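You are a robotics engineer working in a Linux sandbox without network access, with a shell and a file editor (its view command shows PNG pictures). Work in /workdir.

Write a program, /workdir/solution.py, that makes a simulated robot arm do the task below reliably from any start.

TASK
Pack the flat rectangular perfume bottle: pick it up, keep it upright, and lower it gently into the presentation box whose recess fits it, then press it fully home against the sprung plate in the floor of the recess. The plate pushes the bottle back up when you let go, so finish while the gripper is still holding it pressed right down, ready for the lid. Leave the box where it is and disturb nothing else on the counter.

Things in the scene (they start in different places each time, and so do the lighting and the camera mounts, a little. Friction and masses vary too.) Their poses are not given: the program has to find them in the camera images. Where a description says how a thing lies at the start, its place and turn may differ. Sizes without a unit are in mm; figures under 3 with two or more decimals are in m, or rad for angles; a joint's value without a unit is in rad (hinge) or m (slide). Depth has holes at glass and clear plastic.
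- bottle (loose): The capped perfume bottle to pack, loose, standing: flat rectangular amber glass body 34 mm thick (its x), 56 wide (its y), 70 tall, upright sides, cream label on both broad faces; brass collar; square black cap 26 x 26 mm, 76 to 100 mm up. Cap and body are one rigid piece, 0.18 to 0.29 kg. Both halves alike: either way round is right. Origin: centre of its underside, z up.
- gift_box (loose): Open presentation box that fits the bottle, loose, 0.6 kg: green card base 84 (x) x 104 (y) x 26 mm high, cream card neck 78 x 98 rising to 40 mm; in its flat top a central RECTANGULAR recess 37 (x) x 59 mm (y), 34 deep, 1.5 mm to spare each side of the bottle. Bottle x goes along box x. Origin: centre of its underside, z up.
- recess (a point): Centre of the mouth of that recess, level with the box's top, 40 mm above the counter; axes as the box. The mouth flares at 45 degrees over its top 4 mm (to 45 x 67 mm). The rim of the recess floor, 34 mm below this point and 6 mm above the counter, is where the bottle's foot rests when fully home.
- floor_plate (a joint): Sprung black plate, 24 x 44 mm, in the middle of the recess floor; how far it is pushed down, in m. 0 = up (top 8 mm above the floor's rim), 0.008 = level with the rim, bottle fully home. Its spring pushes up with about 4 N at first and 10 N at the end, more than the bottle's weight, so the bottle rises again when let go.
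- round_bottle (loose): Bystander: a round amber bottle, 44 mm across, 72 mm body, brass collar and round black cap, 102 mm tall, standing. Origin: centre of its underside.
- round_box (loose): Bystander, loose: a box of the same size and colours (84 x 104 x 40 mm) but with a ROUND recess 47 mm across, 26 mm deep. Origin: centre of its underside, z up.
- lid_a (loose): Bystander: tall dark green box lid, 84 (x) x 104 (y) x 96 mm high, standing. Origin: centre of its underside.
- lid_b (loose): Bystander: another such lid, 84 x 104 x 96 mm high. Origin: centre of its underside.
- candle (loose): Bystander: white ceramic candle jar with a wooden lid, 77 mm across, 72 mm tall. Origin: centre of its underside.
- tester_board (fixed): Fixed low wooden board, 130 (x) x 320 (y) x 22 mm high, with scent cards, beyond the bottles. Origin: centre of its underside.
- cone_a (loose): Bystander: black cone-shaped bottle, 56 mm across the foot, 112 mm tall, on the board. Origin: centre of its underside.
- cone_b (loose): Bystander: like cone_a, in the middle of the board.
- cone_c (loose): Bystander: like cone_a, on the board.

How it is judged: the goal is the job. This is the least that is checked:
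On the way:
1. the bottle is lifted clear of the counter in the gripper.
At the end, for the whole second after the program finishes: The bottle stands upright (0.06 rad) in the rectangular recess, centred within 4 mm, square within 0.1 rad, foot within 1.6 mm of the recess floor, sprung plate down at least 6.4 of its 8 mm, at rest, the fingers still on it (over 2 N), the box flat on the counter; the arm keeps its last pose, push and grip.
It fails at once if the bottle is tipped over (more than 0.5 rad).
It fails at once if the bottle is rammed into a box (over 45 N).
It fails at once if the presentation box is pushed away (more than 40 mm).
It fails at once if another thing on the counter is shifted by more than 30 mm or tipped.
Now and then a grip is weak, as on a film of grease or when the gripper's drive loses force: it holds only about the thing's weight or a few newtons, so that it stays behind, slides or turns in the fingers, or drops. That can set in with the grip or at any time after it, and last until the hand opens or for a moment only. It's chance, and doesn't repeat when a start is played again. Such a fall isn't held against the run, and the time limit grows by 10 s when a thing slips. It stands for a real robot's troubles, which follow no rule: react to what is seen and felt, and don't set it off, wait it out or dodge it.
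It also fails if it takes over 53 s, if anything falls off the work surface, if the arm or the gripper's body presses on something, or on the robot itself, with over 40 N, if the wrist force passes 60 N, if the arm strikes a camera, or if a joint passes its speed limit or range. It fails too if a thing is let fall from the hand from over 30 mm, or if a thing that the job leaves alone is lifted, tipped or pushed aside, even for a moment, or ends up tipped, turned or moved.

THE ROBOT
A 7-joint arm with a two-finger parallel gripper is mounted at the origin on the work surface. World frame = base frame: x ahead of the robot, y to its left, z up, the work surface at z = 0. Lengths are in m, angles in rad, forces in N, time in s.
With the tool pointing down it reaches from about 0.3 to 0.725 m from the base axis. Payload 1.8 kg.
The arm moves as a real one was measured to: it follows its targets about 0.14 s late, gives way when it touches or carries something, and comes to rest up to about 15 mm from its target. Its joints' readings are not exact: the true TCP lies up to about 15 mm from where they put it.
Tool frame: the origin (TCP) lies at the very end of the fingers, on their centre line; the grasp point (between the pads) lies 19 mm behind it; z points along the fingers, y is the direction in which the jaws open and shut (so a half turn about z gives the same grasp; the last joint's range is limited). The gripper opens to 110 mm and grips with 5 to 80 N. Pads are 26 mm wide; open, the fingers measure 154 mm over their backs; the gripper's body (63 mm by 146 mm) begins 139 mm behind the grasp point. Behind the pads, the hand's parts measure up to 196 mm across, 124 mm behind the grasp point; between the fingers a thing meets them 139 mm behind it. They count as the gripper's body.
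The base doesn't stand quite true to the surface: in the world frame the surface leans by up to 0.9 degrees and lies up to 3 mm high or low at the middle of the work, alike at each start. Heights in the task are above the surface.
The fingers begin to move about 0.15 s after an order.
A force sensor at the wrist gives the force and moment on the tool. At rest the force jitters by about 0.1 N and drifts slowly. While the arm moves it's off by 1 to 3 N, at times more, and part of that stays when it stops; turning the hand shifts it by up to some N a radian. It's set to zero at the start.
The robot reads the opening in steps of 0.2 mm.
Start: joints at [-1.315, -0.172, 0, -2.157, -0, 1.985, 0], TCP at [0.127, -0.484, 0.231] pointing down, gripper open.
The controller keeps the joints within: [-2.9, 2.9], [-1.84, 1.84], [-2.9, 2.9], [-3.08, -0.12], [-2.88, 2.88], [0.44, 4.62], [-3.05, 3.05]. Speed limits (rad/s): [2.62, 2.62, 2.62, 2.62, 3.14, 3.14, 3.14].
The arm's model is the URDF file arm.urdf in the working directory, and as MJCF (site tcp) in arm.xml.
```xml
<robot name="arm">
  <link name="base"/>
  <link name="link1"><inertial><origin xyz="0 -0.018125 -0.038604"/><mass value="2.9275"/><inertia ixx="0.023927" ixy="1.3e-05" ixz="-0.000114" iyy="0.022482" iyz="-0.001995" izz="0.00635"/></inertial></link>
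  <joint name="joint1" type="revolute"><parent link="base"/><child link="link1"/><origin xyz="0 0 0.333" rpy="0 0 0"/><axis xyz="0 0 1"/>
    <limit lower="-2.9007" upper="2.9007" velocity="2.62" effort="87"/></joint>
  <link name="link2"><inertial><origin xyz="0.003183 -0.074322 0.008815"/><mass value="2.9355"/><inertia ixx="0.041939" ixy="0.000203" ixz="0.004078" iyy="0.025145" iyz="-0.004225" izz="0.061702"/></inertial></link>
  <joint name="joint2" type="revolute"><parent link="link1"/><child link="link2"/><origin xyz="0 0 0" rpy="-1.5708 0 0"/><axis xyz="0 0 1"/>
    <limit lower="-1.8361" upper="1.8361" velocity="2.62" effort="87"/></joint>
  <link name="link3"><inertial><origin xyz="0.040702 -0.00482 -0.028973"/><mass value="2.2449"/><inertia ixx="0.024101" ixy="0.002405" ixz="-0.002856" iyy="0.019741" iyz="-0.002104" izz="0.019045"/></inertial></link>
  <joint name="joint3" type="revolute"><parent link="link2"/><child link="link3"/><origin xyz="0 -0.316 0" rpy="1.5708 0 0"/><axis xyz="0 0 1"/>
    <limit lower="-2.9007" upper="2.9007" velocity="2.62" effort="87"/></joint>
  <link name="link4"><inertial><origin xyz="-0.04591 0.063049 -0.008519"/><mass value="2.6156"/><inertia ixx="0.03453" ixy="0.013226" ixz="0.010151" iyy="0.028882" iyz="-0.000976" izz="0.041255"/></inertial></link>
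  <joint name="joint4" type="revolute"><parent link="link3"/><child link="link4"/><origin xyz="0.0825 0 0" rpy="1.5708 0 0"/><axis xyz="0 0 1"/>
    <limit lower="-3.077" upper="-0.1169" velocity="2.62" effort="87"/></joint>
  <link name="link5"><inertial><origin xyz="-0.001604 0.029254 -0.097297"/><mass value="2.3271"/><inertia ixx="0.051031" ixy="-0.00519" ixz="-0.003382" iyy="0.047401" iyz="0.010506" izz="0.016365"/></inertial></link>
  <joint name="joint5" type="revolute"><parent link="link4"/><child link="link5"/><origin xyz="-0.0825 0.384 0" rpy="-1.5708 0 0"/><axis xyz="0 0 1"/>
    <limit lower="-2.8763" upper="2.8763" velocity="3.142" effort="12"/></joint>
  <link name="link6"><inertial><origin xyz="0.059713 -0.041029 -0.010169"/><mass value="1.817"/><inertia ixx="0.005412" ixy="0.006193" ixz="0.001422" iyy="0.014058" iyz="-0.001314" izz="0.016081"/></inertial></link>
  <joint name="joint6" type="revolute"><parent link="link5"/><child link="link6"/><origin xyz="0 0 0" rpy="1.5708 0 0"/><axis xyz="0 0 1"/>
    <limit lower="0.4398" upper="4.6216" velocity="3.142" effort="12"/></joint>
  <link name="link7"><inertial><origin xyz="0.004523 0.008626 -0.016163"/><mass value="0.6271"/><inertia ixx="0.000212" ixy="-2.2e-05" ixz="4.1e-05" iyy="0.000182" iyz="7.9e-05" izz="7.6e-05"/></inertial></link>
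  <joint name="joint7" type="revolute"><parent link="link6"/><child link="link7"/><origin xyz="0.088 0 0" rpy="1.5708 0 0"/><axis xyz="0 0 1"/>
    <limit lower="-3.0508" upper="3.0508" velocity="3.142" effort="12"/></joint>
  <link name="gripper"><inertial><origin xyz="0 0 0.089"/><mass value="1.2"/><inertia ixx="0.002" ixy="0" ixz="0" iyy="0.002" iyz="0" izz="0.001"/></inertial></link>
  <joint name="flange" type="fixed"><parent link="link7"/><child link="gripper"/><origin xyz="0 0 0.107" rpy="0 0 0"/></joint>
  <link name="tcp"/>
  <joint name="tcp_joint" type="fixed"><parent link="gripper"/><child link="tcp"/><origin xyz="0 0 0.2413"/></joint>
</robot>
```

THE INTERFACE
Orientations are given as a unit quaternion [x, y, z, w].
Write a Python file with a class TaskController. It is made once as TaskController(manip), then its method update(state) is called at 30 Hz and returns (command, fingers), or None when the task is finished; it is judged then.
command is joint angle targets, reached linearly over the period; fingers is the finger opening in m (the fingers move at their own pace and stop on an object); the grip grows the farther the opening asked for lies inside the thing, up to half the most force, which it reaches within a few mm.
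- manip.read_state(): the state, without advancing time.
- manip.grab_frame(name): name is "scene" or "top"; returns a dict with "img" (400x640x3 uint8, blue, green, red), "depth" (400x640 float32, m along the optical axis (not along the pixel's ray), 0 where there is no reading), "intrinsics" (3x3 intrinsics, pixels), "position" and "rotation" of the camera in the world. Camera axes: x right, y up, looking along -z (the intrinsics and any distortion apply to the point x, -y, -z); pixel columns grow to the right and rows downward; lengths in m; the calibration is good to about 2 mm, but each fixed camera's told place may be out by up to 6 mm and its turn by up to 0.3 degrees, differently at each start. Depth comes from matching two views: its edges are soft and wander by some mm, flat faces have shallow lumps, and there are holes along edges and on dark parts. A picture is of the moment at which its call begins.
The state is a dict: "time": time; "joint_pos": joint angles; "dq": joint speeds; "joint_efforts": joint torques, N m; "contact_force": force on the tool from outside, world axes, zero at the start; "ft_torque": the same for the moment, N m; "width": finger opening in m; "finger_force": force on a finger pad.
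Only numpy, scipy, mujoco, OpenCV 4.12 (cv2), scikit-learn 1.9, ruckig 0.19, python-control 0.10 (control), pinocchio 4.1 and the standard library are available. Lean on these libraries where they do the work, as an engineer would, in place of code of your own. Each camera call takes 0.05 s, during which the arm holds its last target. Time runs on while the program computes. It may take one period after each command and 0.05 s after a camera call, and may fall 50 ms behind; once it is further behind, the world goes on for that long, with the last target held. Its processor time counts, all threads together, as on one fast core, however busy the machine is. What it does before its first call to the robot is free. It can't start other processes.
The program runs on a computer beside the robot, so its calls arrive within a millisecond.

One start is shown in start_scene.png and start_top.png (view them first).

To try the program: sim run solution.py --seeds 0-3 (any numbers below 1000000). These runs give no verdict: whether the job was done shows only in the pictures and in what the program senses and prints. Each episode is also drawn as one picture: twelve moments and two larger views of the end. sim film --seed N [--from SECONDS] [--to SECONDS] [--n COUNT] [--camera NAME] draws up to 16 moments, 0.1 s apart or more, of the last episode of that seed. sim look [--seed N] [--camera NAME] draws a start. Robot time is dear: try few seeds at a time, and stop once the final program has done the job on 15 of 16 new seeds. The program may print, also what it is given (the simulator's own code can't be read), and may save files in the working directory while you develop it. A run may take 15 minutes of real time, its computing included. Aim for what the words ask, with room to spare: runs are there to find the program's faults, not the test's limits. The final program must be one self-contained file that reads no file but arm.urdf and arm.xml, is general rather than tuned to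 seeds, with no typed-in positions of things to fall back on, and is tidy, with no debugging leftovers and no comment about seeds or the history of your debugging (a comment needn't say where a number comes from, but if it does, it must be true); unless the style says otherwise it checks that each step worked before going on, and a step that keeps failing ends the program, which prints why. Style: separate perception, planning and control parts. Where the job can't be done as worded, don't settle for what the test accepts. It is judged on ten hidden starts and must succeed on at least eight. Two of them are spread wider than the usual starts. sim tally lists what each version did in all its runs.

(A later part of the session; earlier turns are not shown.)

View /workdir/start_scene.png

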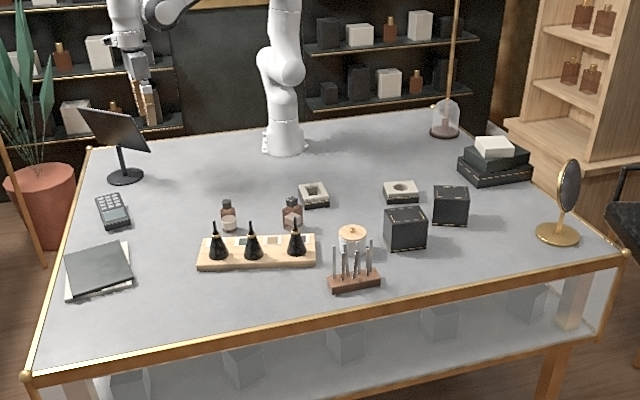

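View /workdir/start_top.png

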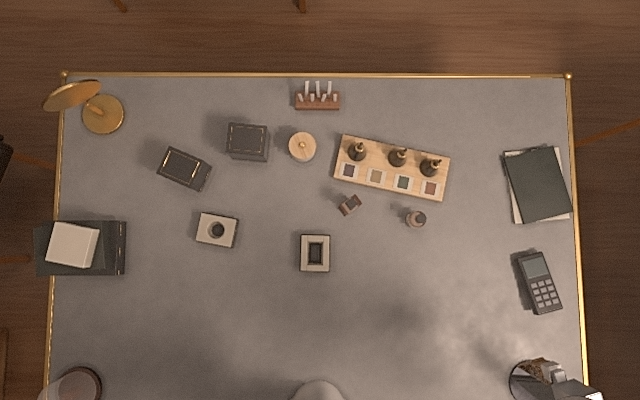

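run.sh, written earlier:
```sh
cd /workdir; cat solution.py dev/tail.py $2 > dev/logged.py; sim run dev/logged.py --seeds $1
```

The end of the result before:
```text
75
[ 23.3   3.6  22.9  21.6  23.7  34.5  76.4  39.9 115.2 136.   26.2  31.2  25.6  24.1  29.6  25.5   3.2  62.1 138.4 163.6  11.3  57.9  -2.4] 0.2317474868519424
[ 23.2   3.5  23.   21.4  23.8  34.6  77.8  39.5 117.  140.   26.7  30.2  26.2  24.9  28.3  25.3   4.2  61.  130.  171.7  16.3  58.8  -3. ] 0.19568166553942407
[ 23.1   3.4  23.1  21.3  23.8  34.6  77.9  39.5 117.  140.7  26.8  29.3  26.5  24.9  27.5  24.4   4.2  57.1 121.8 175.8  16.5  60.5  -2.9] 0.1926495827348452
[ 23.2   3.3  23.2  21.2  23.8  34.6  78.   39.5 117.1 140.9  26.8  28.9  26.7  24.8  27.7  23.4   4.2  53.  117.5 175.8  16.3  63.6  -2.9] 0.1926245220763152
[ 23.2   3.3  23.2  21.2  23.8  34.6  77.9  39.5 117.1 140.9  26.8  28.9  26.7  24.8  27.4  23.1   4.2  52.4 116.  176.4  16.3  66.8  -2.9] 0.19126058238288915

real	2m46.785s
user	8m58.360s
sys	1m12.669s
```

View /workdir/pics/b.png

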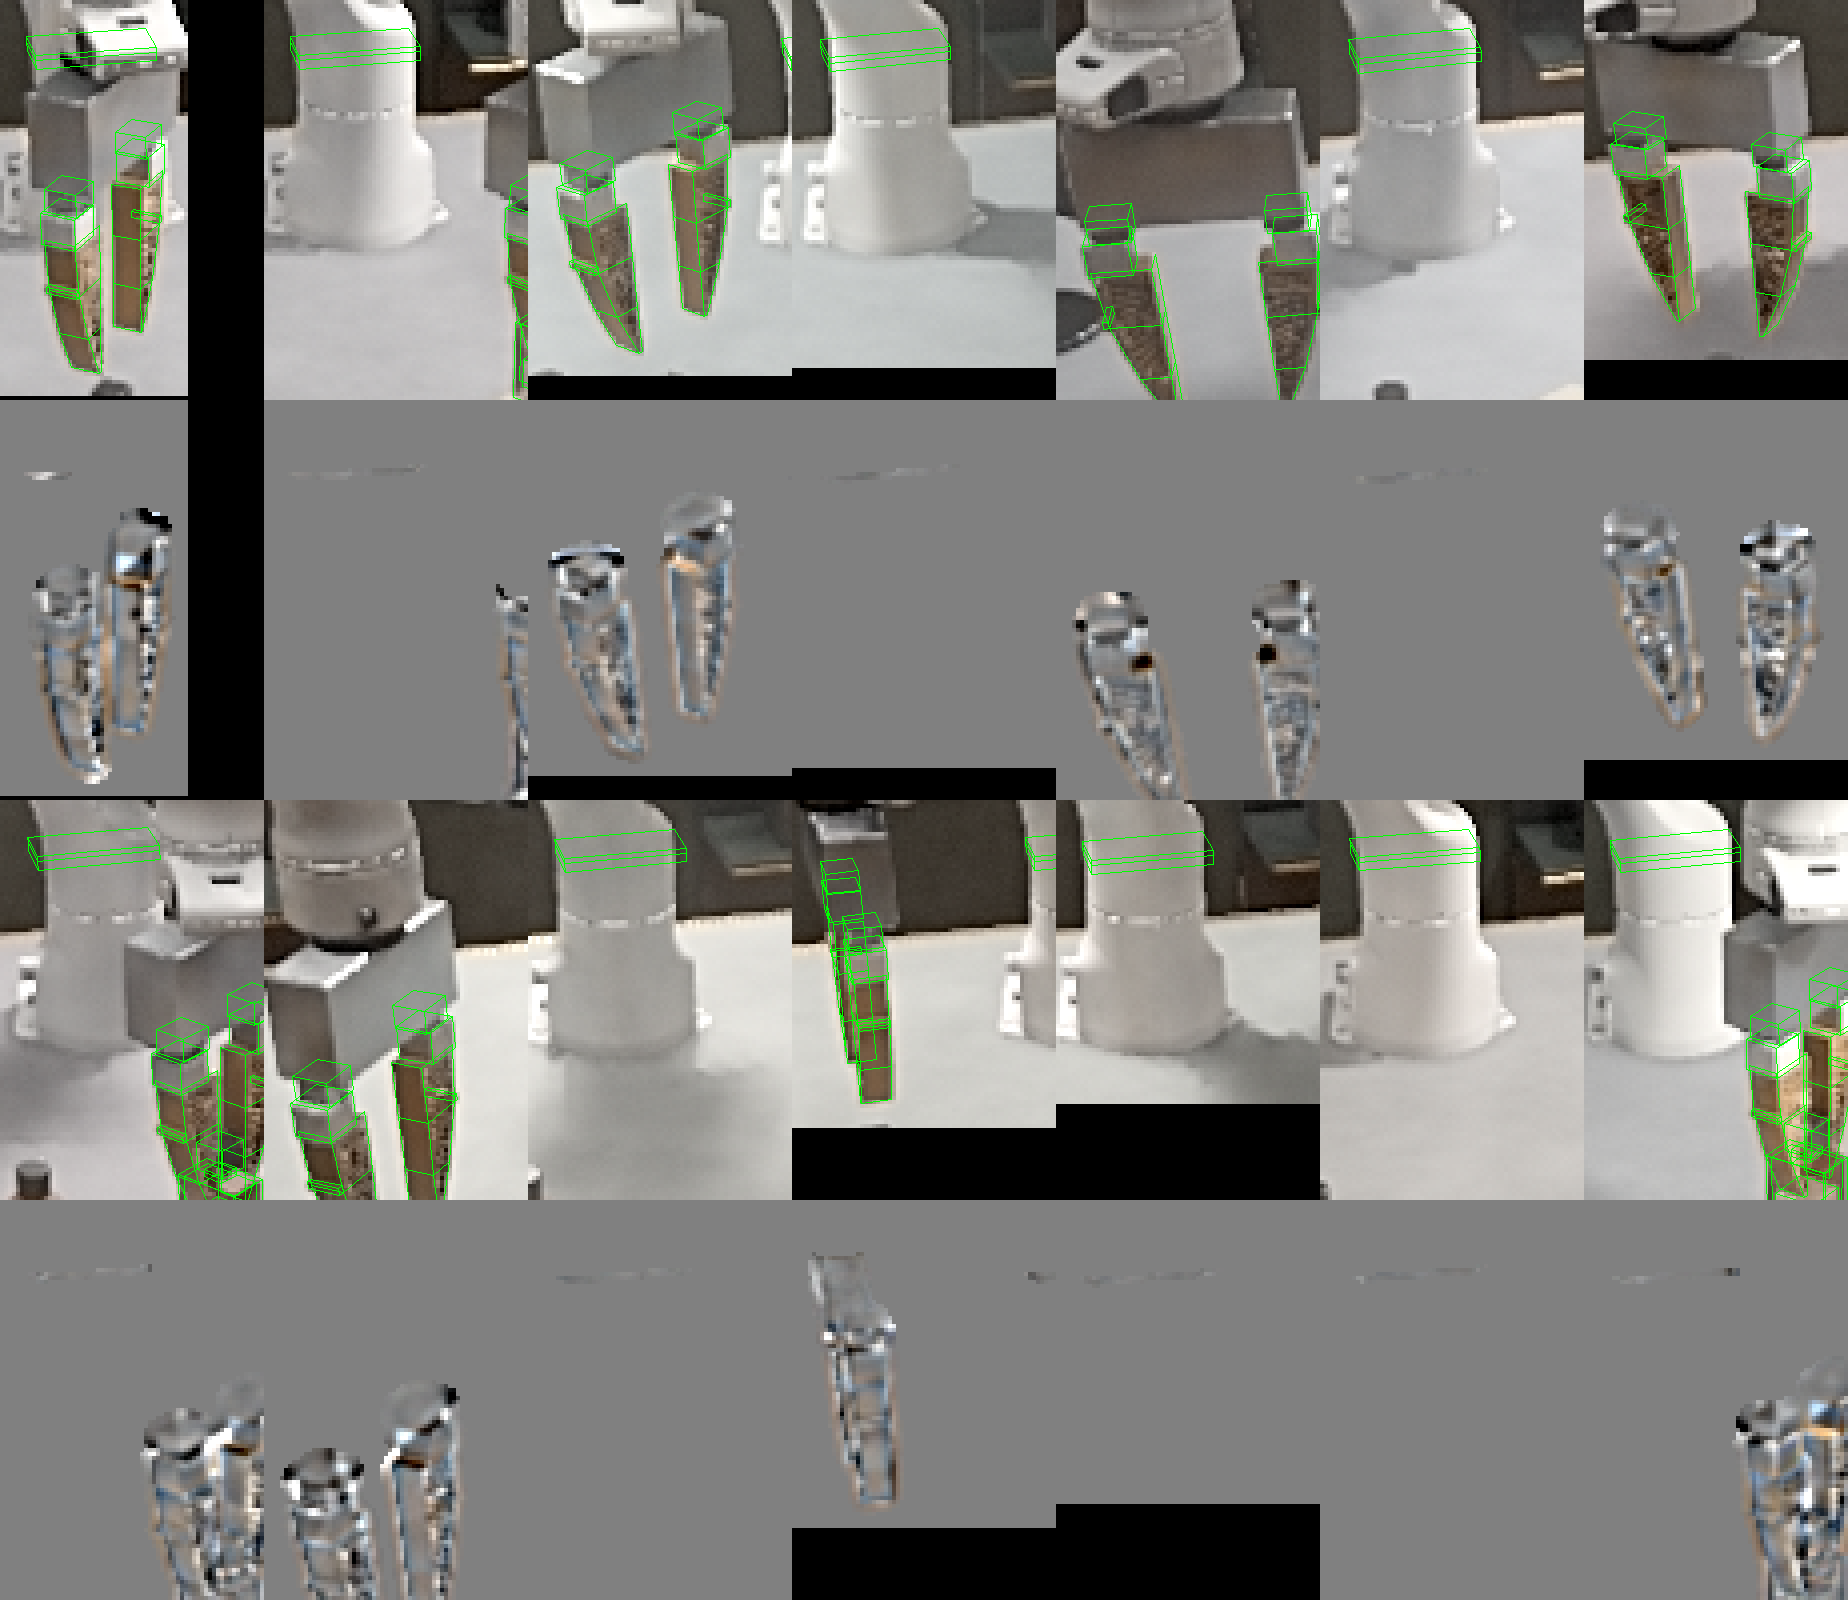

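```bash
cd /workdir; PYTHONPATH=dev python3 - <<'E'
from ed import *
rep("near + GRIPPER_BODY","near + placed(GRIPPER_BODY, hand)")
span("def finger_shape","def gripper_body",'''def finger_shape(p=(.0232, .002, .0232, .020, .0238, .0346, .080, .0395, .119, .143, .0268, .029, .0267, .0248, .0275, .024, .004, .002, .128)):
    """The finger on the +y side, with its holder: pad on y = 0, tip at z = 0."""
    tip, middle, knee, root = (rectangle(width, thickness, z, thickness / 2) for width, thickness, z in
                               ((p[0], p[1], p[17]), (p[2], p[3], 0.037), (p[4], p[5], p[6]), (p[4], p[7], p[18])))
    rib = prism(rectangle(p[4], p[16], p[6], p[5] + p[16] / 2), p[6] + 0.005, BROWN)
    holder = prism(rectangle(p[10], p[11], p[8], p[12]), p[9], GREY)
    slide = prism(rectangle(p[13], p[14], p[9], p[15]), 0.162, DARK)
    blade = band(tip, middle, BROWN) + band(middle, knee, BROWN) + band(knee, root, BROWN) + [Face(root, BROWN)]
    return rib + blade + rib[1:4] + holder + slide


''')
E
sed -i "s/finger_shape(p\[:17\]),gripper_body_shape(p\[17:20\]),flat_bottle_shape(p\[20:22\])/finger_shape(p[:19]),gripper_body_shape(p[19:22]),flat_bottle_shape((.010,.056))/; s/+p\[22\]//; s/,.008,.056,0\]/]/; s/range(14)/range(11)/; s/it!=6/it!=4/" dev/t7.py; export OMP_NUM_THREADS=1; time python3 dev/t7.py
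```

View /workdir/pics/b.png

```text
[ 22.9   2.8  23.2  20.1  23.8  34.7  81.7  39.5 119.6 143.   26.2  28.6  26.9  23.8  24.6  23.2   3.5   2.5 126.6  55.4 142.1 159.6] 0.1915732849089715
[ 22.8   2.8  23.3  19.8  23.8  34.8  82.3  39.  119.7 143.3  26.   28.2  27.2  23.1  23.3  22.9   3.1   2.8 123.5  47.  142.3 159.2] 0.17428651932187172
[ 22.8   2.8  23.2  19.7  23.9  34.8  82.5  38.7 120.1 143.3  26.1  27.9  27.3  23.2  23.1  22.9   3.2   2.9 122.4  45.3 142.9 159.1] 0.17083109739230343
[ 22.9   2.8  23.2  19.8  23.9  34.8  82.4  38.7 120.1 143.4  26.1  27.9  27.3  23.2  23.1  22.9   3.2   2.9 122.4  45.3 142.9 159.1] 0.17088142391924382

real	1m4.379s
user	3m46.500s
sys	0m0.480s
```

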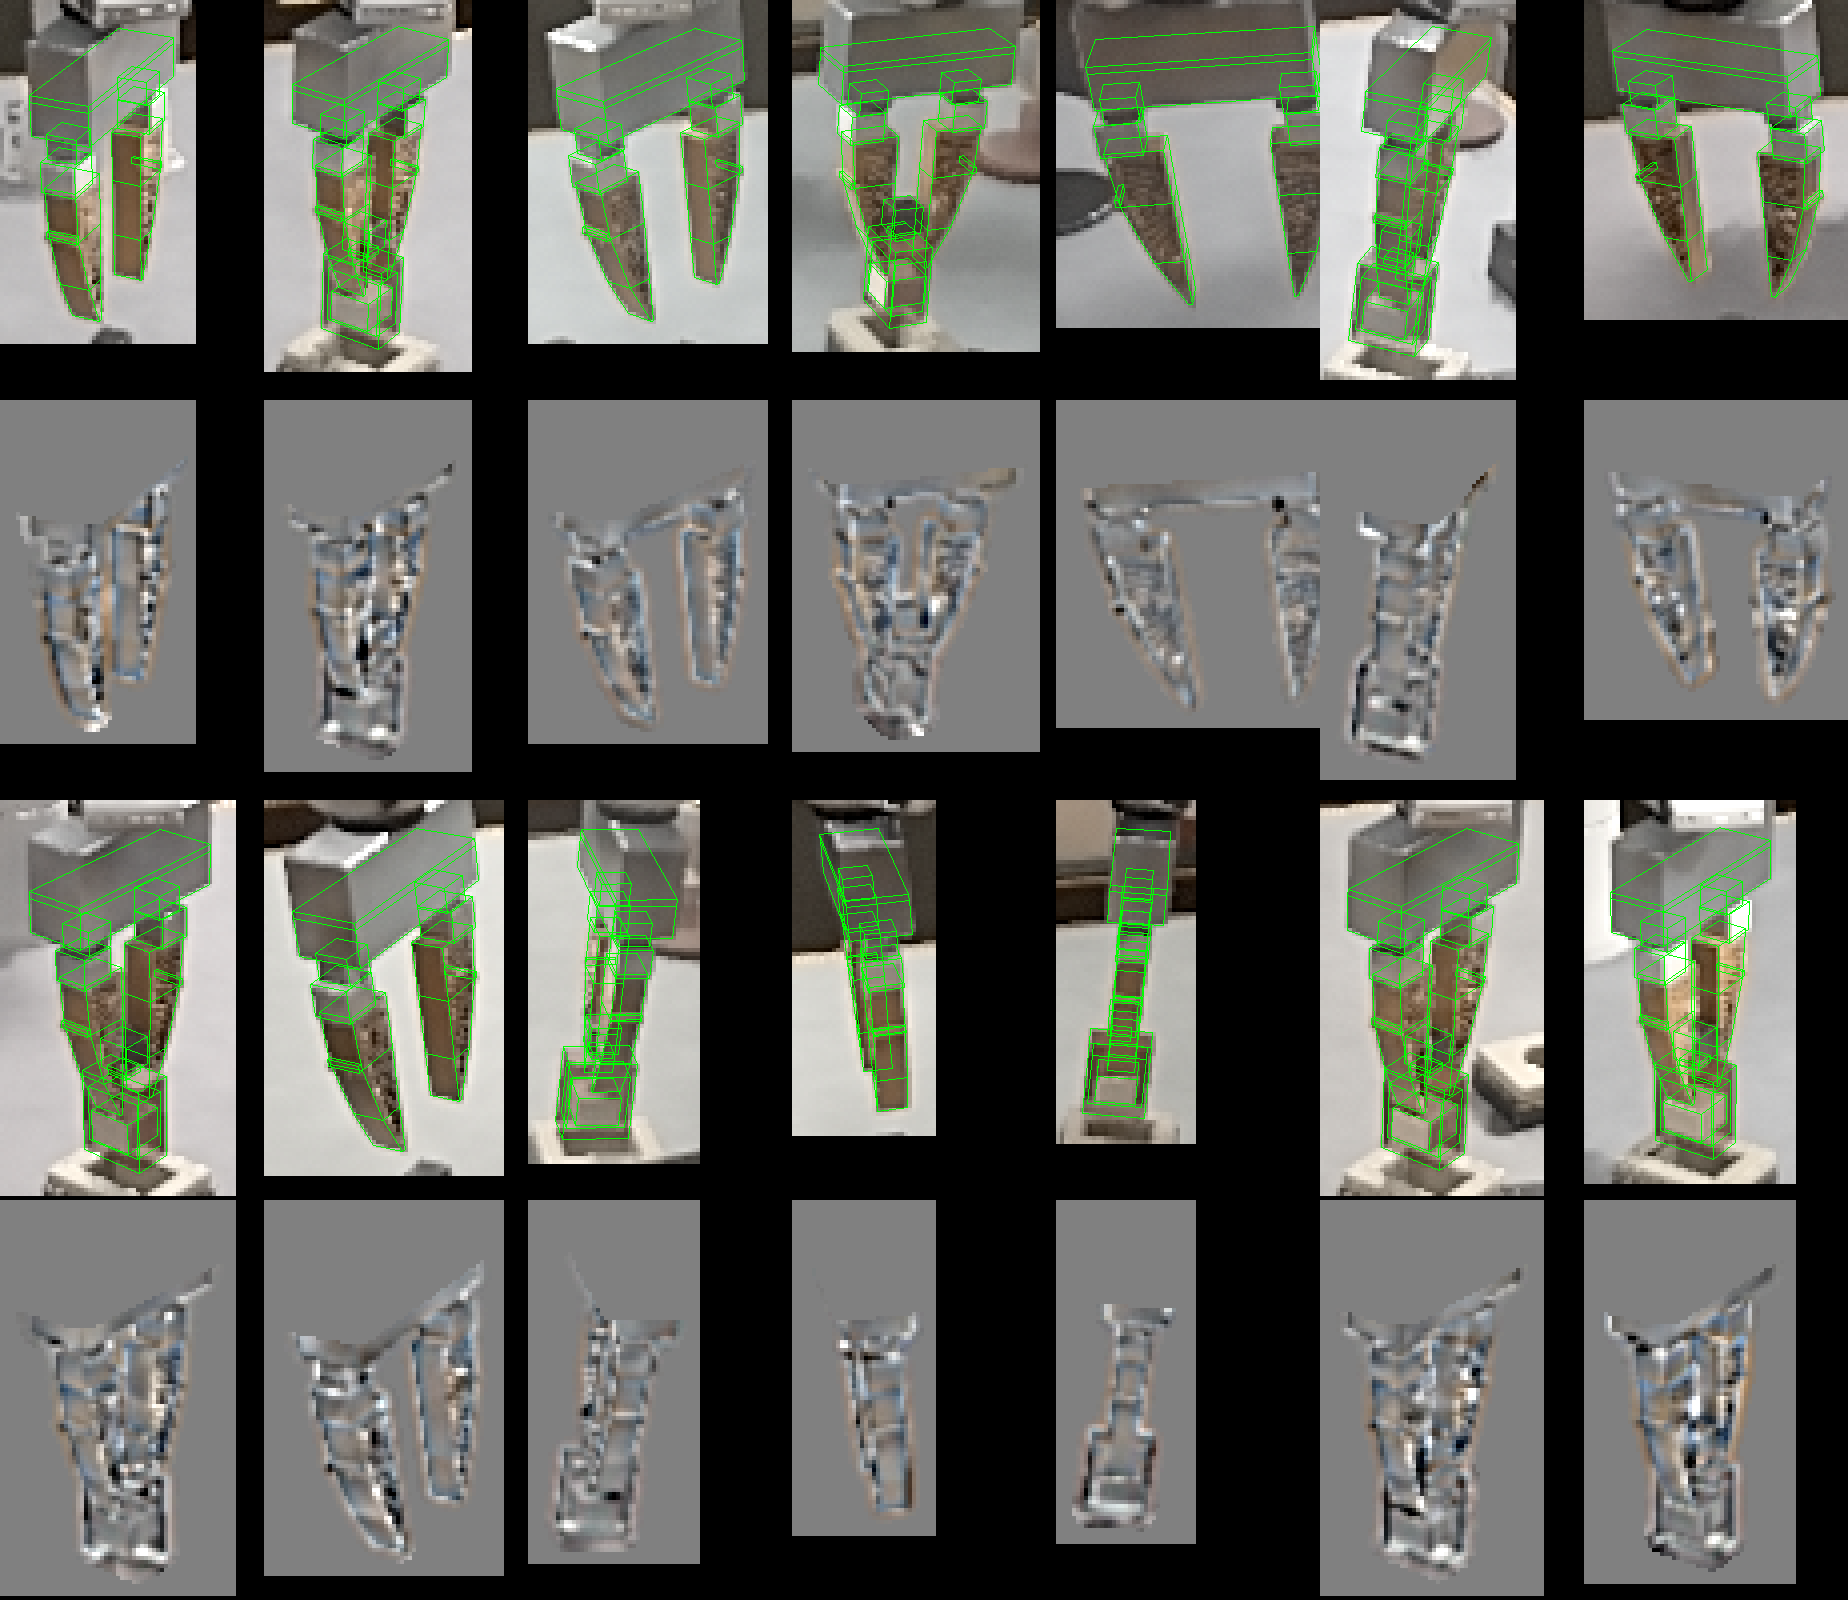

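```bash
cd /workdir; PYTHONPATH=dev python3 - <<'E'
from ed import *
span("def finger_shape","FLAT_BOTTLE, ROUND",'''def finger_shape():
    """The finger on the +y side, with its holder: pad on y = 0, tip at z = 0."""
    sections = [rectangle(0.0233, thickness, z, thickness / 2) for thickness, z in
                ((0.0028, 0.0029), (0.0198, 0.037), (0.0348, 0.0824), (0.0387, 0.1224))]
    blade = [face for pair in zip(sections, sections[1:]) for face in band(*pair, BROWN)]
    rib = prism(rectangle(0.0239, 0.0032, 0.0824, y=0.0364), 0.0874, BROWN)
    holder = prism(rectangle(0.026, 0.028, 0.120, y=0.0273), 0.1434, GREY)
    slide = prism(rectangle(0.023, 0.023, 0.1434, y=0.023), 0.162, DARK)
    return rib + blade + [Face(sections[-1], BROWN)] + rib[1:4] + holder + slide


def gripper_body_shape():
    """The lower edge of the gripper's body; the arm above it is left out of the fit."""
    edge, limit = rectangle(0.0453, 0.143, 0.159), rectangle(0.0453, 0.143, 0.190)
    return band(edge, limit, SHADE) + prism(limit, 0.195, UNKNOWN)


''')
rep("def flat_bottle_shape(p=(0.008, 0.056))","def flat_bottle_shape()");rep("0.047, p[0]), p[1], GLASS","0.047, 0.010), 0.056, GLASS")
span("    def locate_load","        def build(v):\n            pose = leant",'''    def locate_load(self, hand, opening, bottle, near, reach=0, sunk_to=0.0):
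        """Sight the hand and the held bottle near a landmark, each at the height of its given pose."""
        scene = self.view("scene").shifted(near.scene_shift)

''')
span("        steps = [0.002, 0.001, 0.002","        v = fit.values",'''        # The hand is placed first; then the bottle is tried all the way along the pads.
        shift = fit_shape(scene, lambda v: build([*v, 0, 0, 0]), [0, 0], [0.002, 0.001],
                          self.backdrop, reach, rounds=3).values
        guesses = [[*(shift + rise * ray[:2]), *(-(sag + rise) * ray[:2]), 0]
                   for rise in (-0.004, 0.0, 0.004, 0.008) for sag in np.arange(-0.008, 0.025, 0.004)]
        patch = Patch(scene, build(guesses[0]) + build(guesses[-1]), self.backdrop)
        guess = min(guesses, key=lambda v: np.linalg.norm(patch.residuals(build(v)), axis=1).sum())
        fit = fit_shape(scene, build, guess, [0.002, 0.001, 0.002, 0.001, 0.03], self.backdrop)
''')
E
cat > dev/t8.py <<'E'
from lg import *
from multiprocessing import Pool
solution.print=lambda *a:0
D=pickle.load(open('dev/ds.pkl','rb'))
def job(k):
    L=pickle.load(open(f'dev/log_{k}.pkl','rb'))[0];l=[l for l in L if .016<l['foot'][2]<.02][-1];home=l['p']-l['off'];o=[k];sx=0
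    for d in D:
        if d['k']!=k or not d['i']:continue
        e=Perception.__new__(Perception);e.view=lambda n:d['view'];e.backdrop=d['bd'];H=Pose(d['p0'] if not d['sunk'] else d['hand'].position,d['hand'].rotation);row=[]
        l=[l for l in L if l['time']==d['t']][0];truth=d['box'].position+l['p']-l['off']-home
        for slip in(.02,.012,.005,0):
            if slip and (d['i']==1 or d['sunk']):continue
            rel=H.rotation@[sx,0,-d['h']+slip];t=time.process_time()
            s=e.locate_load(H,d['w'],Pose(H.position+rel,H.rotation@turn(np.pi/2)),Landmark(0,0,np.zeros(3)),reach=7 if d['i']>2 else 3,sunk_to=d['sunk'])
            row.append(s.sag(s.hand+rel)-slip)
        if d['i']==1:sx=(s.foot-s.hand)@H.rotation[:,0]
        o.append(f"  {d['i']} sagerr {(np.array(row)*1e3).round(1)} lean {s.lean:.2f} t {time.process_time()-t:.2f}"+(f" foot {((s.foot-truth)[:2]*1e3).round(1)} byhand {((s.hand+rel-truth)[:2]*1e3).round(1)}" if d['i']>2 else '')+(f" gap {1e3*(s.foot[2]-s.sag(d['box'].position)-.006):.1f}" if d['sunk'] else ''))
    return '\n'.join(o)
print('\n'.join(Pool(4).map(job,sorted({d['k'] for d in D}))))
E
OMP_NUM_THREADS=1 python3 dev/t8.py
```

```text
042187
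  1 sagerr [-0.1] lean 0.00 t 0.65
  2 sagerr [-1.8 -1.2 -0.8 -0.7] lean 0.00 t 0.56
  3 sagerr [-1.7 -0.3 -0.2  0.1] lean 0.00 t 0.51 foot [-1.9  1.4] byhand [-1.9  1.9]
  4 sagerr [0.4 0.8 1.4 1.7] lean 0.00 t 0.63 foot [1.3 0.4] byhand [-1.6  1.8]
  5 sagerr [0.7 1.3 1.5 1.6] lean 0.00 t 0.64 foot [1.3 0.7] byhand [-1.5  1.8]
  6 sagerr [0.6] lean 0.00 t 0.48 foot [-0.2  1.1] byhand [-1.1  1.6] gap -0.9
093790
  1 sagerr [-0.5] lean 0.00 t 0.63
  2 sagerr [-1.5 -1.2 -0.7 -0.6] lean 0.00 t 0.58
  3 sagerr [-0.7 -0.4 -0.5 -0.6] lean 0.00 t 0.64 foot [0.3 0.2] byhand [2.2 1.3]
  4 sagerr [-0.6 -0.2 -0.   0. ] lean 0.00 t 0.60 foot [ 1.6 -0.6] byhand [2.2 1. ]
  5 sagerr [0.4] lean 0.00 t 0.52 foot [2.2 0.5] byhand [1.7 1.3] gap -1.1
106746
  1 sagerr [0.6] lean 0.00 t 0.63
  2 sagerr [-2.6 -1.8 -1.1 -0.7] lean 0.00 t 0.75
  3 sagerr [-0.3  0.1 -0.1 -0. ] lean 0.00 t 0.70 foot [1.1 1.9] byhand [4.2 7.7]
  4 sagerr [2.5 2.9 2.9 3. ] lean 0.00 t 0.68 foot [3.1 1. ] byhand [1.1 9.2]
  5 sagerr [1.7 2.4 2.8 2.8] lean 0.00 t 0.66 foot [3.  0.4] byhand [1.5 8.7]
  6 sagerr [2.7 3.  3.1 3.2] lean 0.00 t 0.68 foot [2.1 1.3] byhand [-0.2  9.7]
  7 sagerr [3.6] lean 0.00 t 0.67 foot [3.2 2.3] byhand [-0.1  9.7] gap -1.3
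188372
  1 sagerr [-0.3] lean 0.00 t 0.63
  2 sagerr [-2.  -1.6 -1.3 -0.9] lean 0.00 t 0.52
  3 sagerr [-2.2 -1.3 -1.4 -1.2] lean 0.00 t 0.64 foot [-1.3 -0.6] byhand [ 0.5 -2.1]
  4 sagerr [0.3 0.7 1.2 1. ] lean 0.00 t 0.64 foot [ 1.2 -1.2] byhand [-0.8 -1.8]
  5 sagerr [-0.2  0.3  0.2  0.4] lean 0.00 t 0.67 foot [ 0.3 -1. ] byhand [-0.7 -1.8]
  6 sagerr [0.4] lean 0.00 t 0.53 foot [ 0.6 -2. ] byhand [-0.1 -1.7] gap -1.2
232742
  1 sagerr [-1.1] lean 0.00 t 0.65
  2 sagerr [-2.5 -1.8 -1.4 -1.2] lean 0.00 t 0.57
  3 sagerr [2.  2.1 2.6 2.6] lean 0.00 t 0.64 foot [ 1.7 -1.2] byhand [-1.7  3.4]
  4 sagerr [1.8 2.1 2.9 1.8] lean 0.00 t 0.61 foot [ 0.8 -1. ] byhand [-1.  3.]
  5 sagerr [2.7] lean 0.00 t 0.62 foot [ 2.2 -0.5] byhand [-1.2  3.7] gap -1.5
266549
  1 sagerr [-0.6] lean 0.00 t 0.41
  2 sagerr [-1.2 -0.3  0.3  0.3] lean 0.00 t 0.42
  3 sagerr [1.7 2.3 2.6 2.4] lean 0.00 t 0.36 foot [21.9 -4.1] byhand [18.3  0.9]
  4 sagerr [3.4 3.6 3.9 3.9] lean 0.00 t 0.37 foot [23.5 -5.7] byhand [17.5  1.3]
  5 sagerr [3.2 3.4 3.6 3.7] lean 0.00 t 0.42 foot [23.9 -5.8] byhand [18.3  1.1]
  6 sagerr [1.6 1.8 1.8 1.7] lean 0.00 t 0.39 foot [20.2 -3.1] byhand [18.3  1.4]
281469
  1 sagerr [1.4] lean 0.00 t 0.66
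  2 sagerr [-1.3 -0.5 -0.2  0.1] lean 0.00 t 0.65
  3 sagerr [8.3 7.3 5.9 5.4] lean 0.00 t 0.76 foot [1.9 0.5] byhand [-7.6  6.2]
  4 sagerr [7.3 7.5 6.9 6.4] lean 0.00 t 0.83 foot [ 3.8 -0.4] byhand [-7.5  6. ]
  5 sagerr [7.4 5.8 5.8 5.5] lean 0.00 t 0.75 foot [ 2.2 -0.2] byhand [-7.5  5.8]
  6 sagerr [7.7 7.8 7.7 7.2] lean 0.00 t 0.59 foot [ 5.6 -0.9] byhand [-7.4  6. ]
  7 sagerr [7.4] lean 0.00 t 0.68 foot [ 7.8 -0.1] byhand [-5.5  5.1] gap -0.9
605802
  1 sagerr [0.6] lean 0.00 t 0.57
  2 sagerr [-0.5 -0.   0.4  0.4] lean 0.00 t 0.49
  3 sagerr [-0.8 -0.1  0.3  0.5] lean 0.00 t 0.58 foot [-0.2  0.3] byhand [-1.5 -0.6]
  4 sagerr [0.6 1.3 1.9 2. ] lean 0.00 t 0.59 foot [ 1.8 -0.7] byhand [-1.9 -0.4]
  5 sagerr [0.8] lean 0.00 t 0.76 foot [ 0.2 -2.1] byhand [-0.6 -0.6] gap -0.7
676863
  1 sagerr [-0.9] lean 0.00 t 0.48
  2 sagerr [-1.7 -0.9 -0.6 -0.3] lean 0.00 t 0.52
  3 sagerr [-1.7 -1.  -0.6 -0.4] lean 0.00 t 0.58 foot [-0.7  2.9] byhand [1.4 5.3]
  4 sagerr [-0.3 -0.   0.5  0.7] lean 0.00 t 0.82 foot [1.9 1.7] byhand [2.  4.7]
  5 sagerr [0.  0.4 0.8 1. ] lean 0.00 t 0.71 foot [1.9 1. ] byhand [1.6 4.6]
  6 sagerr [0.8] lean 0.00 t 0.77 foot [2.2 3. ] byhand [1.7 5.4] gap -2.4
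715142
  1 sagerr [-1.3] lean 0.00 t 0.65
  2 sagerr [-1.5 -1.2 -1.  -0.7] lean 0.00 t 0.65
  3 sagerr [-1.3 -0.7 -0.4 -0.1] lean 0.00 t 0.72 foot [0.1 0.8] byhand [-0.2 -1.4]
  4 sagerr [-0.8 -0.2  0.1  0.3] lean 0.00 t 0.80 foot [1.1 1. ] byhand [-0.1 -1.3]
  5 sagerr [-0.8 -0.3  0.1  0.2] lean 0.00 t 0.71 foot [0.9 0.8] byhand [-0.1 -1.5]
  6 sagerr [0.] lean 0.00 t 0.51 foot [ 2.2 -0.8] byhand [ 1.9 -1.9] gap -1.5
806697
  1 sagerr [-0.9] lean 0.00 t 0.46
  2 sagerr [-1.1 -0.5 -0.1  0.1] lean 0.00 t 0.46
  3 sagerr [0.4 0.9 1.1 1.4] lean 0.00 t 0.54 foot [ 0.8 -0.4] byhand [-1.3  2.2]
  4 sagerr [0.2 0.6 0.8 0.9] lean 0.00 t 0.44 foot [ 0.2 -0.1] byhand [-1.1  1.3]
  5 sagerr [1.4] lean 0.00 t 0.55 foot [ 0.  -0.4] byhand [-1.8  2.2] gap -0.9
```

```bash
cd /workdir; PYTHONPATH=dev python3 - <<'E'
from ed import *
rep("SLIP = 0.003 ","SLIP = 0.005 ")
rep("self.look(self.eyes.box, self.eyes.backdrop, reach=6)","self.look(self.eyes.box, reach=7)")
rep("self.look(box, self.eyes.backdrop, sunk_to","self.look(box, sunk_to")
rep("def look(self, near, backdrop=None, **options)","def look(self, near, **options)");rep("near, backdrop, **options)","near, **options)")
rep("self.look(bottle, reach=2)","self.look(bottle)");rep("near, reach=0, sunk_to","near, reach=3, sunk_to")
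rep("BOX_HEIGHT + 0.004, BOX_HEIGHT + 0.009)","BOX_HEIGHT + 0.004, BOX_HEIGHT + 0.016)")
rep('''            grasp = leant(Pose((foot''','''            if np.linalg.norm((foot - aim)[:2]) > 0.03:
                raise GripLost("the bottle is not where the hand should have brought it")
            grasp = leant(Pose((foot''')
span('''            self.arm.tare()
            yield from self.push_down(self.ENTRY''',"            borne_at =",'''            self.begin_stroke()
            stopped = yield from self.push_down(self.ENTRY_FORCE, PLATE_HEIGHT + 0.008)
            height = self.held().position[2]
            if not stopped or (self.sprung_travel() > 0.0025 and height < BOX_HEIGHT - 0.005):
                return
            print("The bottle met the rim: aiming again.")
            self.foot_is_at(np.clip(height, BOX_HEIGHT - 0.001, BOX_HEIGHT))
''')
rep("self.arm.hand().position + 0.009 * UP","self.arm.hand().position + 0.014 * UP")
span("            if (yield from self.push_down(self.PRESS",'            print("The bottle is not home','''            fingers_near_box = BOX_HEIGHT + 0.0045 + self.grasp.position[2]
            if (yield from self.push_down(self.PRESS_FORCE, fingers_near_box, level=True)):
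                print('travel', self.sprung_travel(), self.held().position[2])  # DEV
                if self.sprung_travel() < 0.004:
                    raise GripLost("the sprung plate was not felt under the bottle")
                if (yield from self.stays_home()):
                    return
''')
rep('''            self.arm.tare()
            yield from self.close(PLATE_HEIGHT)''','''            yield from self.close(PLATE_HEIGHT)''')
rep('''then grip it hard."""
''','''then grip it hard."""
        self.begin_stroke()
''')
rep("        self.arm.frozen = True\n","        self.arm.frozen = True\n        self.foot_is_at(FLOOR_HEIGHT)\n")
rep("    def bearing_point(self):",'''    def foot_is_at(self, height):
        self.grasp.position[2] += height - self.held().position[2]

    def begin_stroke(self):
        self.arm.tare()
        self.stroke = []

    def sprung_travel(self):
        """How far the bottle has gone down against a load in this stroke."""
        return np.ptp([height for height, force in self.stroke if force > 2.5] or [0.0])

    def bearing_point(self):''')
rep("            recent.append((height, felt[2]))\n","            recent.append((height, felt[2]))\n            self.stroke.append(recent[-1])\n")
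rep("        self.job = self.run()","        self.stroke = []                      # (foot height, force) while pushing down\n        self.job = self.run()")
E
cat > dev/f.sh <<'E'
grep -v -e ' box Fit' -e ' bottle Fit' -e drawn -e printed: -e ' hand Fit' -e ' grasp ' | sed 's/Fit(values=array(//; s/peaks.*limit)//; s/\(\.[0-9]\{4\}\)[0-9]*/\1/g' | cut -c1-170
E
sh dev/run.sh 10-13 | sh dev/f.sh
```

```text
seed 10: ran (29.62 s, 4.11 s of it while the program computed)
  : {'wrist_N': 19.12, 'joint_speed': 0.23}
    7.3 load [-0.0001,  0.0006,  0.0012,  0.0009, -0.0013]), misfit=0.1614) sag 0.0008
    8.9 load [ 0.0004, -0.0001, -0.002 ,  0.0013,  0.0304]), misfit=0.1477) sag -0.0011
    18.7 load [ 0.0073, -0.0096, -0.0019, -0.0072,  0.0137]), misfit=0.1568) sag 0.0008
    18.7 align [ 0.0059 -0.0158  0.0654] [-0.0053 -0.0037 -0.0427] [-0.0054 -0.0085 -0.0054]
    20.8 load [ 0.0009, -0.0005, -0.0016, -0.0069,  0.0117]), misfit=0.1605) sag 0.0010
    20.8 align [ 0.0016 -0.0003  0.0559] [-0.0049 -0.0037 -0.0427] [-0.0046 -0.0091 -0.0055]
    27.3 travel 0.0088 0.0051
    27.3 load [-0.0037,  0.0018,  0.0039, -0.0079,  0.0143]), misfit=0.1309) sag 0.0040
    28.3 home 2.8392e-06 [0.0019 0.0005 0.0068] [-2.5095 -2.0973 21.0482] [-0.0138  0.0012  0.    ] 0.0246
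    28.3 Done: the bottle is held pressed home.
    28.3 log 106746
seed 11: ran (30.78 s, 3.57 s of it while the program computed)
  : {'wrist_N': 24.22, 'joint_speed': 0.35}
    7.9 load [ 0.0008,  0.0003, -0.001 , -0.0002, -0.0024]), misfit=0.1221) sag -0.0005
    9.2 load [-0.0019,  0.0002,  0.0229, -0.0019, -0.0047]), misfit=0.1409) sag 0.0127
    9.2 The grip is weak: gripping again.
    12.5 load [ 0.0021, -0.0002, -0.0014, -0.0003, -0.0046]), misfit=0.1237) sag -0.0008
    13.9 load [-0.0007,  0.0002,  0.0003,  0.0004, -0.0013]), misfit=0.1416) sag 0.0001
    21.2 load [ 0.0009, -0.0058,  0.0013, -0.0041,  0.049 ]), misfit=0.1626) sag 0.0013
    21.2 align [ 0.0024 -0.009   0.0613] [-0.0034 -0.0029 -0.0429] [-0.011  -0.0054 -0.007 ]
    22.6 load [-0.0008,  0.0006,  0.0051, -0.0058,  0.0362]), misfit=0.1579) sag 0.0032
    22.6 align [ 0.0035 -0.0011  0.0563] [-0.0035 -0.0069 -0.0429] [-0.0118 -0.0048 -0.0069]
    28.6 travel 0.0091 0.0053
    28.6 load [-0.0013,  0.0004,  0.0076, -0.0076,  0.019 ]), misfit=0.1838) sag 0.0049
    29.5 home -0.0015 [ 0.0045 -0.0012  0.0067] [-1.0805 -0.2161 24.267 ] [-0.0185  0.0061  0.    ] -0.0012
    29.5 Done: the bottle is held pressed home.
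    29.5 log 266549
seed 12: ran (22.24 s, 3.59 s of it while the program computed)
  : {'wrist_N': 23.91, 'joint_speed': 0.54}
    7.5 load [-0.0014,  0.0004,  0.0006, -0.0001,  0.0054]), misfit=0.1492) sag 0.0003
    9.0 load [ 0.0005, -0.0001,  0.0009, -0.0001, -0.0101]), misfit=0.1551) sag 0.0005
    13.0 load [ 0.0021, -0.0008,  0.0007, -0.0012,  0.0074]), misfit=0.1534) sag 0.0005
    13.0 align [ 0.0022 -0.0014  0.0631] [-0.0001  0.0014 -0.0427] [-0.0063  0.003  -0.0082]
    14.4 load [ 0.0005, -0.0002,  0.0001, -0.001 , -0.0126]), misfit=0.1605) sag 0.0001
    14.4 align [-0.0005 -0.0003  0.0555] [ 0.0002  0.0008 -0.0427] [-0.0059  0.0027 -0.0082]
    20.0 travel 0.0087 0.0052
    20.0 load [-0.0017,  0.0001,  0.0057, -0.0006,  0.0167]), misfit=0.1667) sag 0.0033
    20.9 home -0.0021 [0.0048 0.0016 0.0064] [-3.1197  0.6591 25.776 ] [-0.0091  0.0024  0.    ] -0.0204
    20.9 Done: the bottle is held pressed home.
    20.9 log 699590
seed 13: ran (23.46 s, 4.21 s of it while the program computed)
  : {'wrist_N': 18.9, 'joint_speed': 0.36}
    8.3 load [-0.0022,  0.0005,  0.0007,  0.0012,  0.0161]), misfit=0.1806) sag 0.0002
    9.9 load [ 0.0006, -0.0001,  0.0003,  0.0008,  0.0216]), misfit=0.1846) sag 9.4009e-05
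    13.6 load [ 0.0027, -0.0004,  0.0019, -0.0031, -0.0144]), misfit=0.1592) sag 0.0015
    13.6 align [ 0.004  -0.0039  0.062 ] [ 0.0044 -0.0014 -0.042 ] [ 0.0019 -0.0007 -0.0067]
    15.3 load [-0.0007,  0.0002,  0.0023, -0.0028, -0.0236]), misfit=0.1546) sag 0.0017
    15.3 align [-0.0005  0.0002  0.0552] [ 0.0046 -0.001  -0.042 ] [ 0.0012 -0.0004 -0.0072]
    21.1 travel 0.0089 0.0048
    21.1 load [-0.0002,  0.    ,  0.0051, -0.004 ,  0.0044]), misfit=0.1494) sag 0.0035
    22.2 home -0.0013 [ 0.0038 -0.0007  0.007 ] [-2.0486 -0.7109 21.4127] [-0.0059  0.0026  0.    ] 0.0229
    22.2 Done: the bottle is held pressed home.
    22.2 log 547275
4 run
```

```bash
cd /workdir; cat > dev/inj.py <<'E'
_T2=TaskController
class TaskController(_T2):
    n=0;done=False
    def insert(s):
        if MODE=='aim' and not s.done: s.done=True;s.grasp.position[2]+=.0;s.eyes.box.scene_shift[:2]+=[.005,-.007]
        yield from super().insert()
    def update(s,st):
        r=super().update(st)
        if r is None or s.done or MODE=='aim':return r
        if s.grasp is None:
            s.done=s.n>0;return r
        f=s.held().position;d=np.linalg.norm((f-s.eyes.box.position)[:2])
        if s.n or {'drop':d<.16,'part':d<.16,'press':d<.01 and f[2]<.013,'recess':d<.01 and f[2]<.034,'over':d<.01 and f[2]<.05}[MODE]:
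            s.n+=1;s.done=s.n>={'drop':8,'part':3,'press':999,'recess':6,'over':6}[MODE]
            return r[0],.0343
        return r
E
for a in "aim 12" "drop 13" "press 7" "recess 5" "over 3" "part 1"; do set -- $a; (cat solution.py dev/tail.py; echo "MODE='$1'"; cat dev/inj.py) > dev/inj_$1.py; echo == $1; sim run dev/inj_$1.py --seeds $2 | sh dev/f.sh; done
```

```text
== aim
seed 12: ran (32.87 s, 5.78 s of it while the program computed)
  : {'wrist_N': 19.15, 'joint_speed': 0.54}
    7.1 load [-0.0006,  0.0003,  0.0008, -0.0002,  0.0036]), misfit=0.1471) sag 0.0005
    8.7 load [ 0.0007, -0.0001,  0.0002, -0.0002, -0.0185]), misfit=0.1573) sag 0.0001
    12.7 load [ 0.0059, -0.0077,  0.0009, -0.0015, -0.0157]), misfit=0.1535) sag 0.0006
    12.7 align [ 0.0062 -0.0087  0.0627] [-0.0002  0.0017 -0.043 ] [-0.0019 -0.004  -0.0083]
    14.4 load [ 0.001 , -0.0003,  0.0004, -0.0017,  0.0098]), misfit=0.1576) sag 0.0003
    14.4 align [ 0.0007 -0.0009  0.0567] [ 0.0003  0.0014 -0.043 ] [-0.0009 -0.0043 -0.0081]
    17.3 The bottle met the rim: aiming again.
    17.3 rim 0.0394 [-0.0369  0.0098  0.    ]
    18.4 load [-0.0004,  0.    , -0.0001, -0.0017, -0.0192]), misfit=0.1601) sag 0.0001
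    18.4 align [-0.0015  0.0006  0.053 ] [ 0.0007  0.0011 -0.043 ] [-0.0013 -0.0043 -0.0084]
    19.7 load [ 0.0002,  0.    ,  0.0009, -0.0021, -0.0191]), misfit=0.1637) sag 0.0007
    19.7 align [0.0009 0.0002 0.0533] [ 0.0002  0.0021 -0.043 ] [-0.0011 -0.0042 -0.0079]
    22.6 The bottle met the rim: aiming again.
    22.6 rim 0.0394 [-0.0355  0.0175  0.    ]
    23.6 load [-0.0003,  0.    ,  0.0002, -0.0019, -0.0263]), misfit=0.1628) sag 0.0003
    23.6 align [-0.001   0.0016  0.0533] [ 0.0005  0.0015 -0.043 ] [-0.0014 -0.0042 -0.0083]
    25.0 load [ 0.0006, -0.0004,  0.0007, -0.0016, -0.0248]), misfit=0.1634) sag 0.0005
    25.0 align [0.0008 0.0005 0.0535] [-0.0001  0.0016 -0.043 ] [-0.0008 -0.0046 -0.008 ]
    30.5 travel 0.0342 0.0052
    30.5 load [-0.0012,  0.0001,  0.0049, -0.001 ,  0.0032]), misfit=0.1604) sag 0.0028
    31.6 home -0.0052 [ 0.0095 -0.0042  0.0066] [-2.8124 -0.7607 20.9704] [-0.0136  0.0096  0.    ] -0.0164
    31.6 Done: the bottle is held pressed home.
    31.6 log 699590
1 run
== drop
seed 13: ran (18.57 s, 2.37 s of it while the program computed)
  : {'wrist_N': 4.42, 'joint_speed': 0.46}
    8.2 load [-0.0021,  0.0005,  0.0003,  0.0013,  0.0174]), misfit=0.1821) sag -4.6340e-06
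    9.8 load [-0.0003,  0.    ,  0.0008,  0.0009,  0.0225]), misfit=0.1832) sag 0.0004
    12.4 Letting go: the fingers are not on the bottle's body.
    16.7 Stopped: the flat bottle is not standing anywhere in sight.
    16.7 log 547275
1 run
== press
seed 7: ran (25.27 s, 3.09 s of it while the program computed)
  : {'wrist_N': 24.83, 'joint_speed': 0.46}
    7.1 load [ 0.0001, -0.    ,  0.0009, -0.    ,  0.0024]), misfit=0.1564) sag 0.0004
    8.6 load [ 0.0012, -0.    ,  0.0008, -0.0003,  0.0004]), misfit=0.1541) sag 0.0004
    12.3 load [-0.0008, -0.0007,  0.0043, -0.0033,  0.0008]), misfit=0.1886) sag 0.0025
    12.3 align [ 0.0035 -0.0034  0.0619] [ 0.0018  0.005  -0.0426] [-0.0089 -0.0035 -0.0071]
    13.9 load [-0.0012,  0.0008,  0.0047, -0.0036, -0.0029]), misfit=0.1797) sag 0.0028
    13.9 align [-0.0016  0.0006  0.0556] [ 0.002   0.0055 -0.0426] [-0.0102 -0.0027 -0.0074]
    18.7 The bottle is not home: gripping it again.
    23.1 travel 0.0075 0.0051
    23.1 load [ 0.0011, -0.0015,  0.0035, -0.0032, -0.0262]), misfit=0.1585) sag 0.0023
    24.0 home -0.0005 [ 0.0016 -0.0014  0.0066] [-0.9259  0.2124 22.117 ] [-0.0221  0.0043  0.    ] 0.0009
    24.0 Done: the bottle is held pressed home.
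    24.0 log 806697
1 run
== recess
seed 5: ran (23.35 s, 3.8 s of it while the program computed)
  : {'wrist_N': 20.52, 'joint_speed': 0.26}
    8.7 load [-0.0004, -0.0002,  0.0017, -0.0011,  0.0218]), misfit=0.1845) sag 0.0011
    10.2 load [ 0.0006, -0.0001,  0.0004, -0.0018,  0.0016]), misfit=0.1943) sag 0.0004
    13.4 load [ 0.0014,  0.0004, -0.0018, -0.002 , -0.0053]), misfit=0.2020) sag -0.0006
    13.4 align [-0.001  -0.0013  0.0618] [-0.0025 -0.0003 -0.0429] [-0.0093 -0.0006 -0.0085]
    15.4 load [ 0.0008, -0.0002, -0.0004, -0.0016,  0.0253]), misfit=0.1915) sag 2.6915e-05
    15.4 align [0.0019 0.0001 0.0553] [-0.0013 -0.0009 -0.0429] [-0.0085 -0.0008 -0.0085]
    21.1 travel 0.0087 0.0183
    21.1 load [-0.0002, -0.0001,  0.003 , -0.0025,  0.0253]), misfit=0.2041) sag 0.0020
    22.1 home -0.0017 [0.0044 0.0008 0.0065] [-1.8773 -0.3131 22.5162] [-0.0093 -0.0013  0.    ] 0.0124
    22.1 Done: the bottle is held pressed home.
    22.1 log 042187
1 run
== over
seed 3: ran (35.98 s, 4.21 s of it while the program computed)
  : {'wrist_N': 20.96, 'joint_speed': 0.53}
    6.7 load [-0.0016,  0.0003, -0.0003, -0.0016, -0.01  ]), misfit=0.1804) sag -5.1089e-05
    8.3 load [-0.0002,  0.0001, -0.0005, -0.001 ,  0.0085]), misfit=0.1647) sag -0.0002
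    13.2 load [ 0.0037, -0.0021, -0.0018,  0.0018, -0.0094]), misfit=0.1938) sag -0.0012
    13.2 align [ 0.0027 -0.      0.061 ] [ 0.0008  0.0025 -0.0424] [-0.0016 -0.0064 -0.0076]
    14.8 load [ 0.0005,  0.0001,  0.0011,  0.0017, -0.0055]), misfit=0.1973) sag 0.0003
    14.8 align [ 0.0025 -0.      0.056 ] [ 0.0029  0.0006 -0.0424] [-0.0011 -0.0063 -0.0075]
    17.8 Letting go: the fingers are not on the bottle's body.
    33.8 travel 0.0075 0.0053
    33.8 load [-0.0008,  0.0015,  0.0031,  0.0015,  0.001 ]), misfit=0.1924) sag 0.0015
    34.7 home -0.0024 [0.0047 0.0023 0.0059] [-3.521  -0.2476 20.835 ] [-0.0188  0.0121  0.    ] -0.0238
    34.7 Done: the bottle is held pressed home.
    34.7 log 715142
1 run
== part
seed 1: ran (23.94 s, 3.76 s of it while the program computed)
  : {'wrist_N': 19.55, 'joint_speed': 0.32}
    6.8 load [-0.0023,  0.0005,  0.0017,  0.0002,  0.0151]), misfit=0.1770) sag 0.0009
    8.3 load [ 0.0004, -0.0002, -0.0008,  0.0008,  0.0042]), misfit=0.1744) sag -0.0004
    14.2 load [ 0.0028, -0.0034,  0.0039,  0.0001,  0.0057]), misfit=0.1683) sag 0.0021
    14.2 align [ 0.0077 -0.0033  0.063 ] [ 0.0045 -0.0023 -0.0424] [-0.0083  0.0053 -0.0105]
    16.2 load [-0.0005,  0.0002,  0.0049, -0.0009, -0.0157]), misfit=0.1700) sag 0.0028
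    16.2 align [-0.0003 -0.0009  0.0558] [ 0.0047 -0.0037 -0.0423] [-0.0088  0.0055 -0.0104]
    21.6 travel 0.0305 0.0090
    21.6 load [-0.0001,  0.0002,  0.0009, -0.0002,  0.0015]), misfit=0.1702) sag 0.0005
    22.6 home 0.0013 [-0.001   0.0005  0.0067] [-2.369   0.8521 21.8375] [-0.0114  0.004   0.    ] 0.0233
    22.6 Done: the bottle is held pressed home.
    22.6 log 188372
1 run
```

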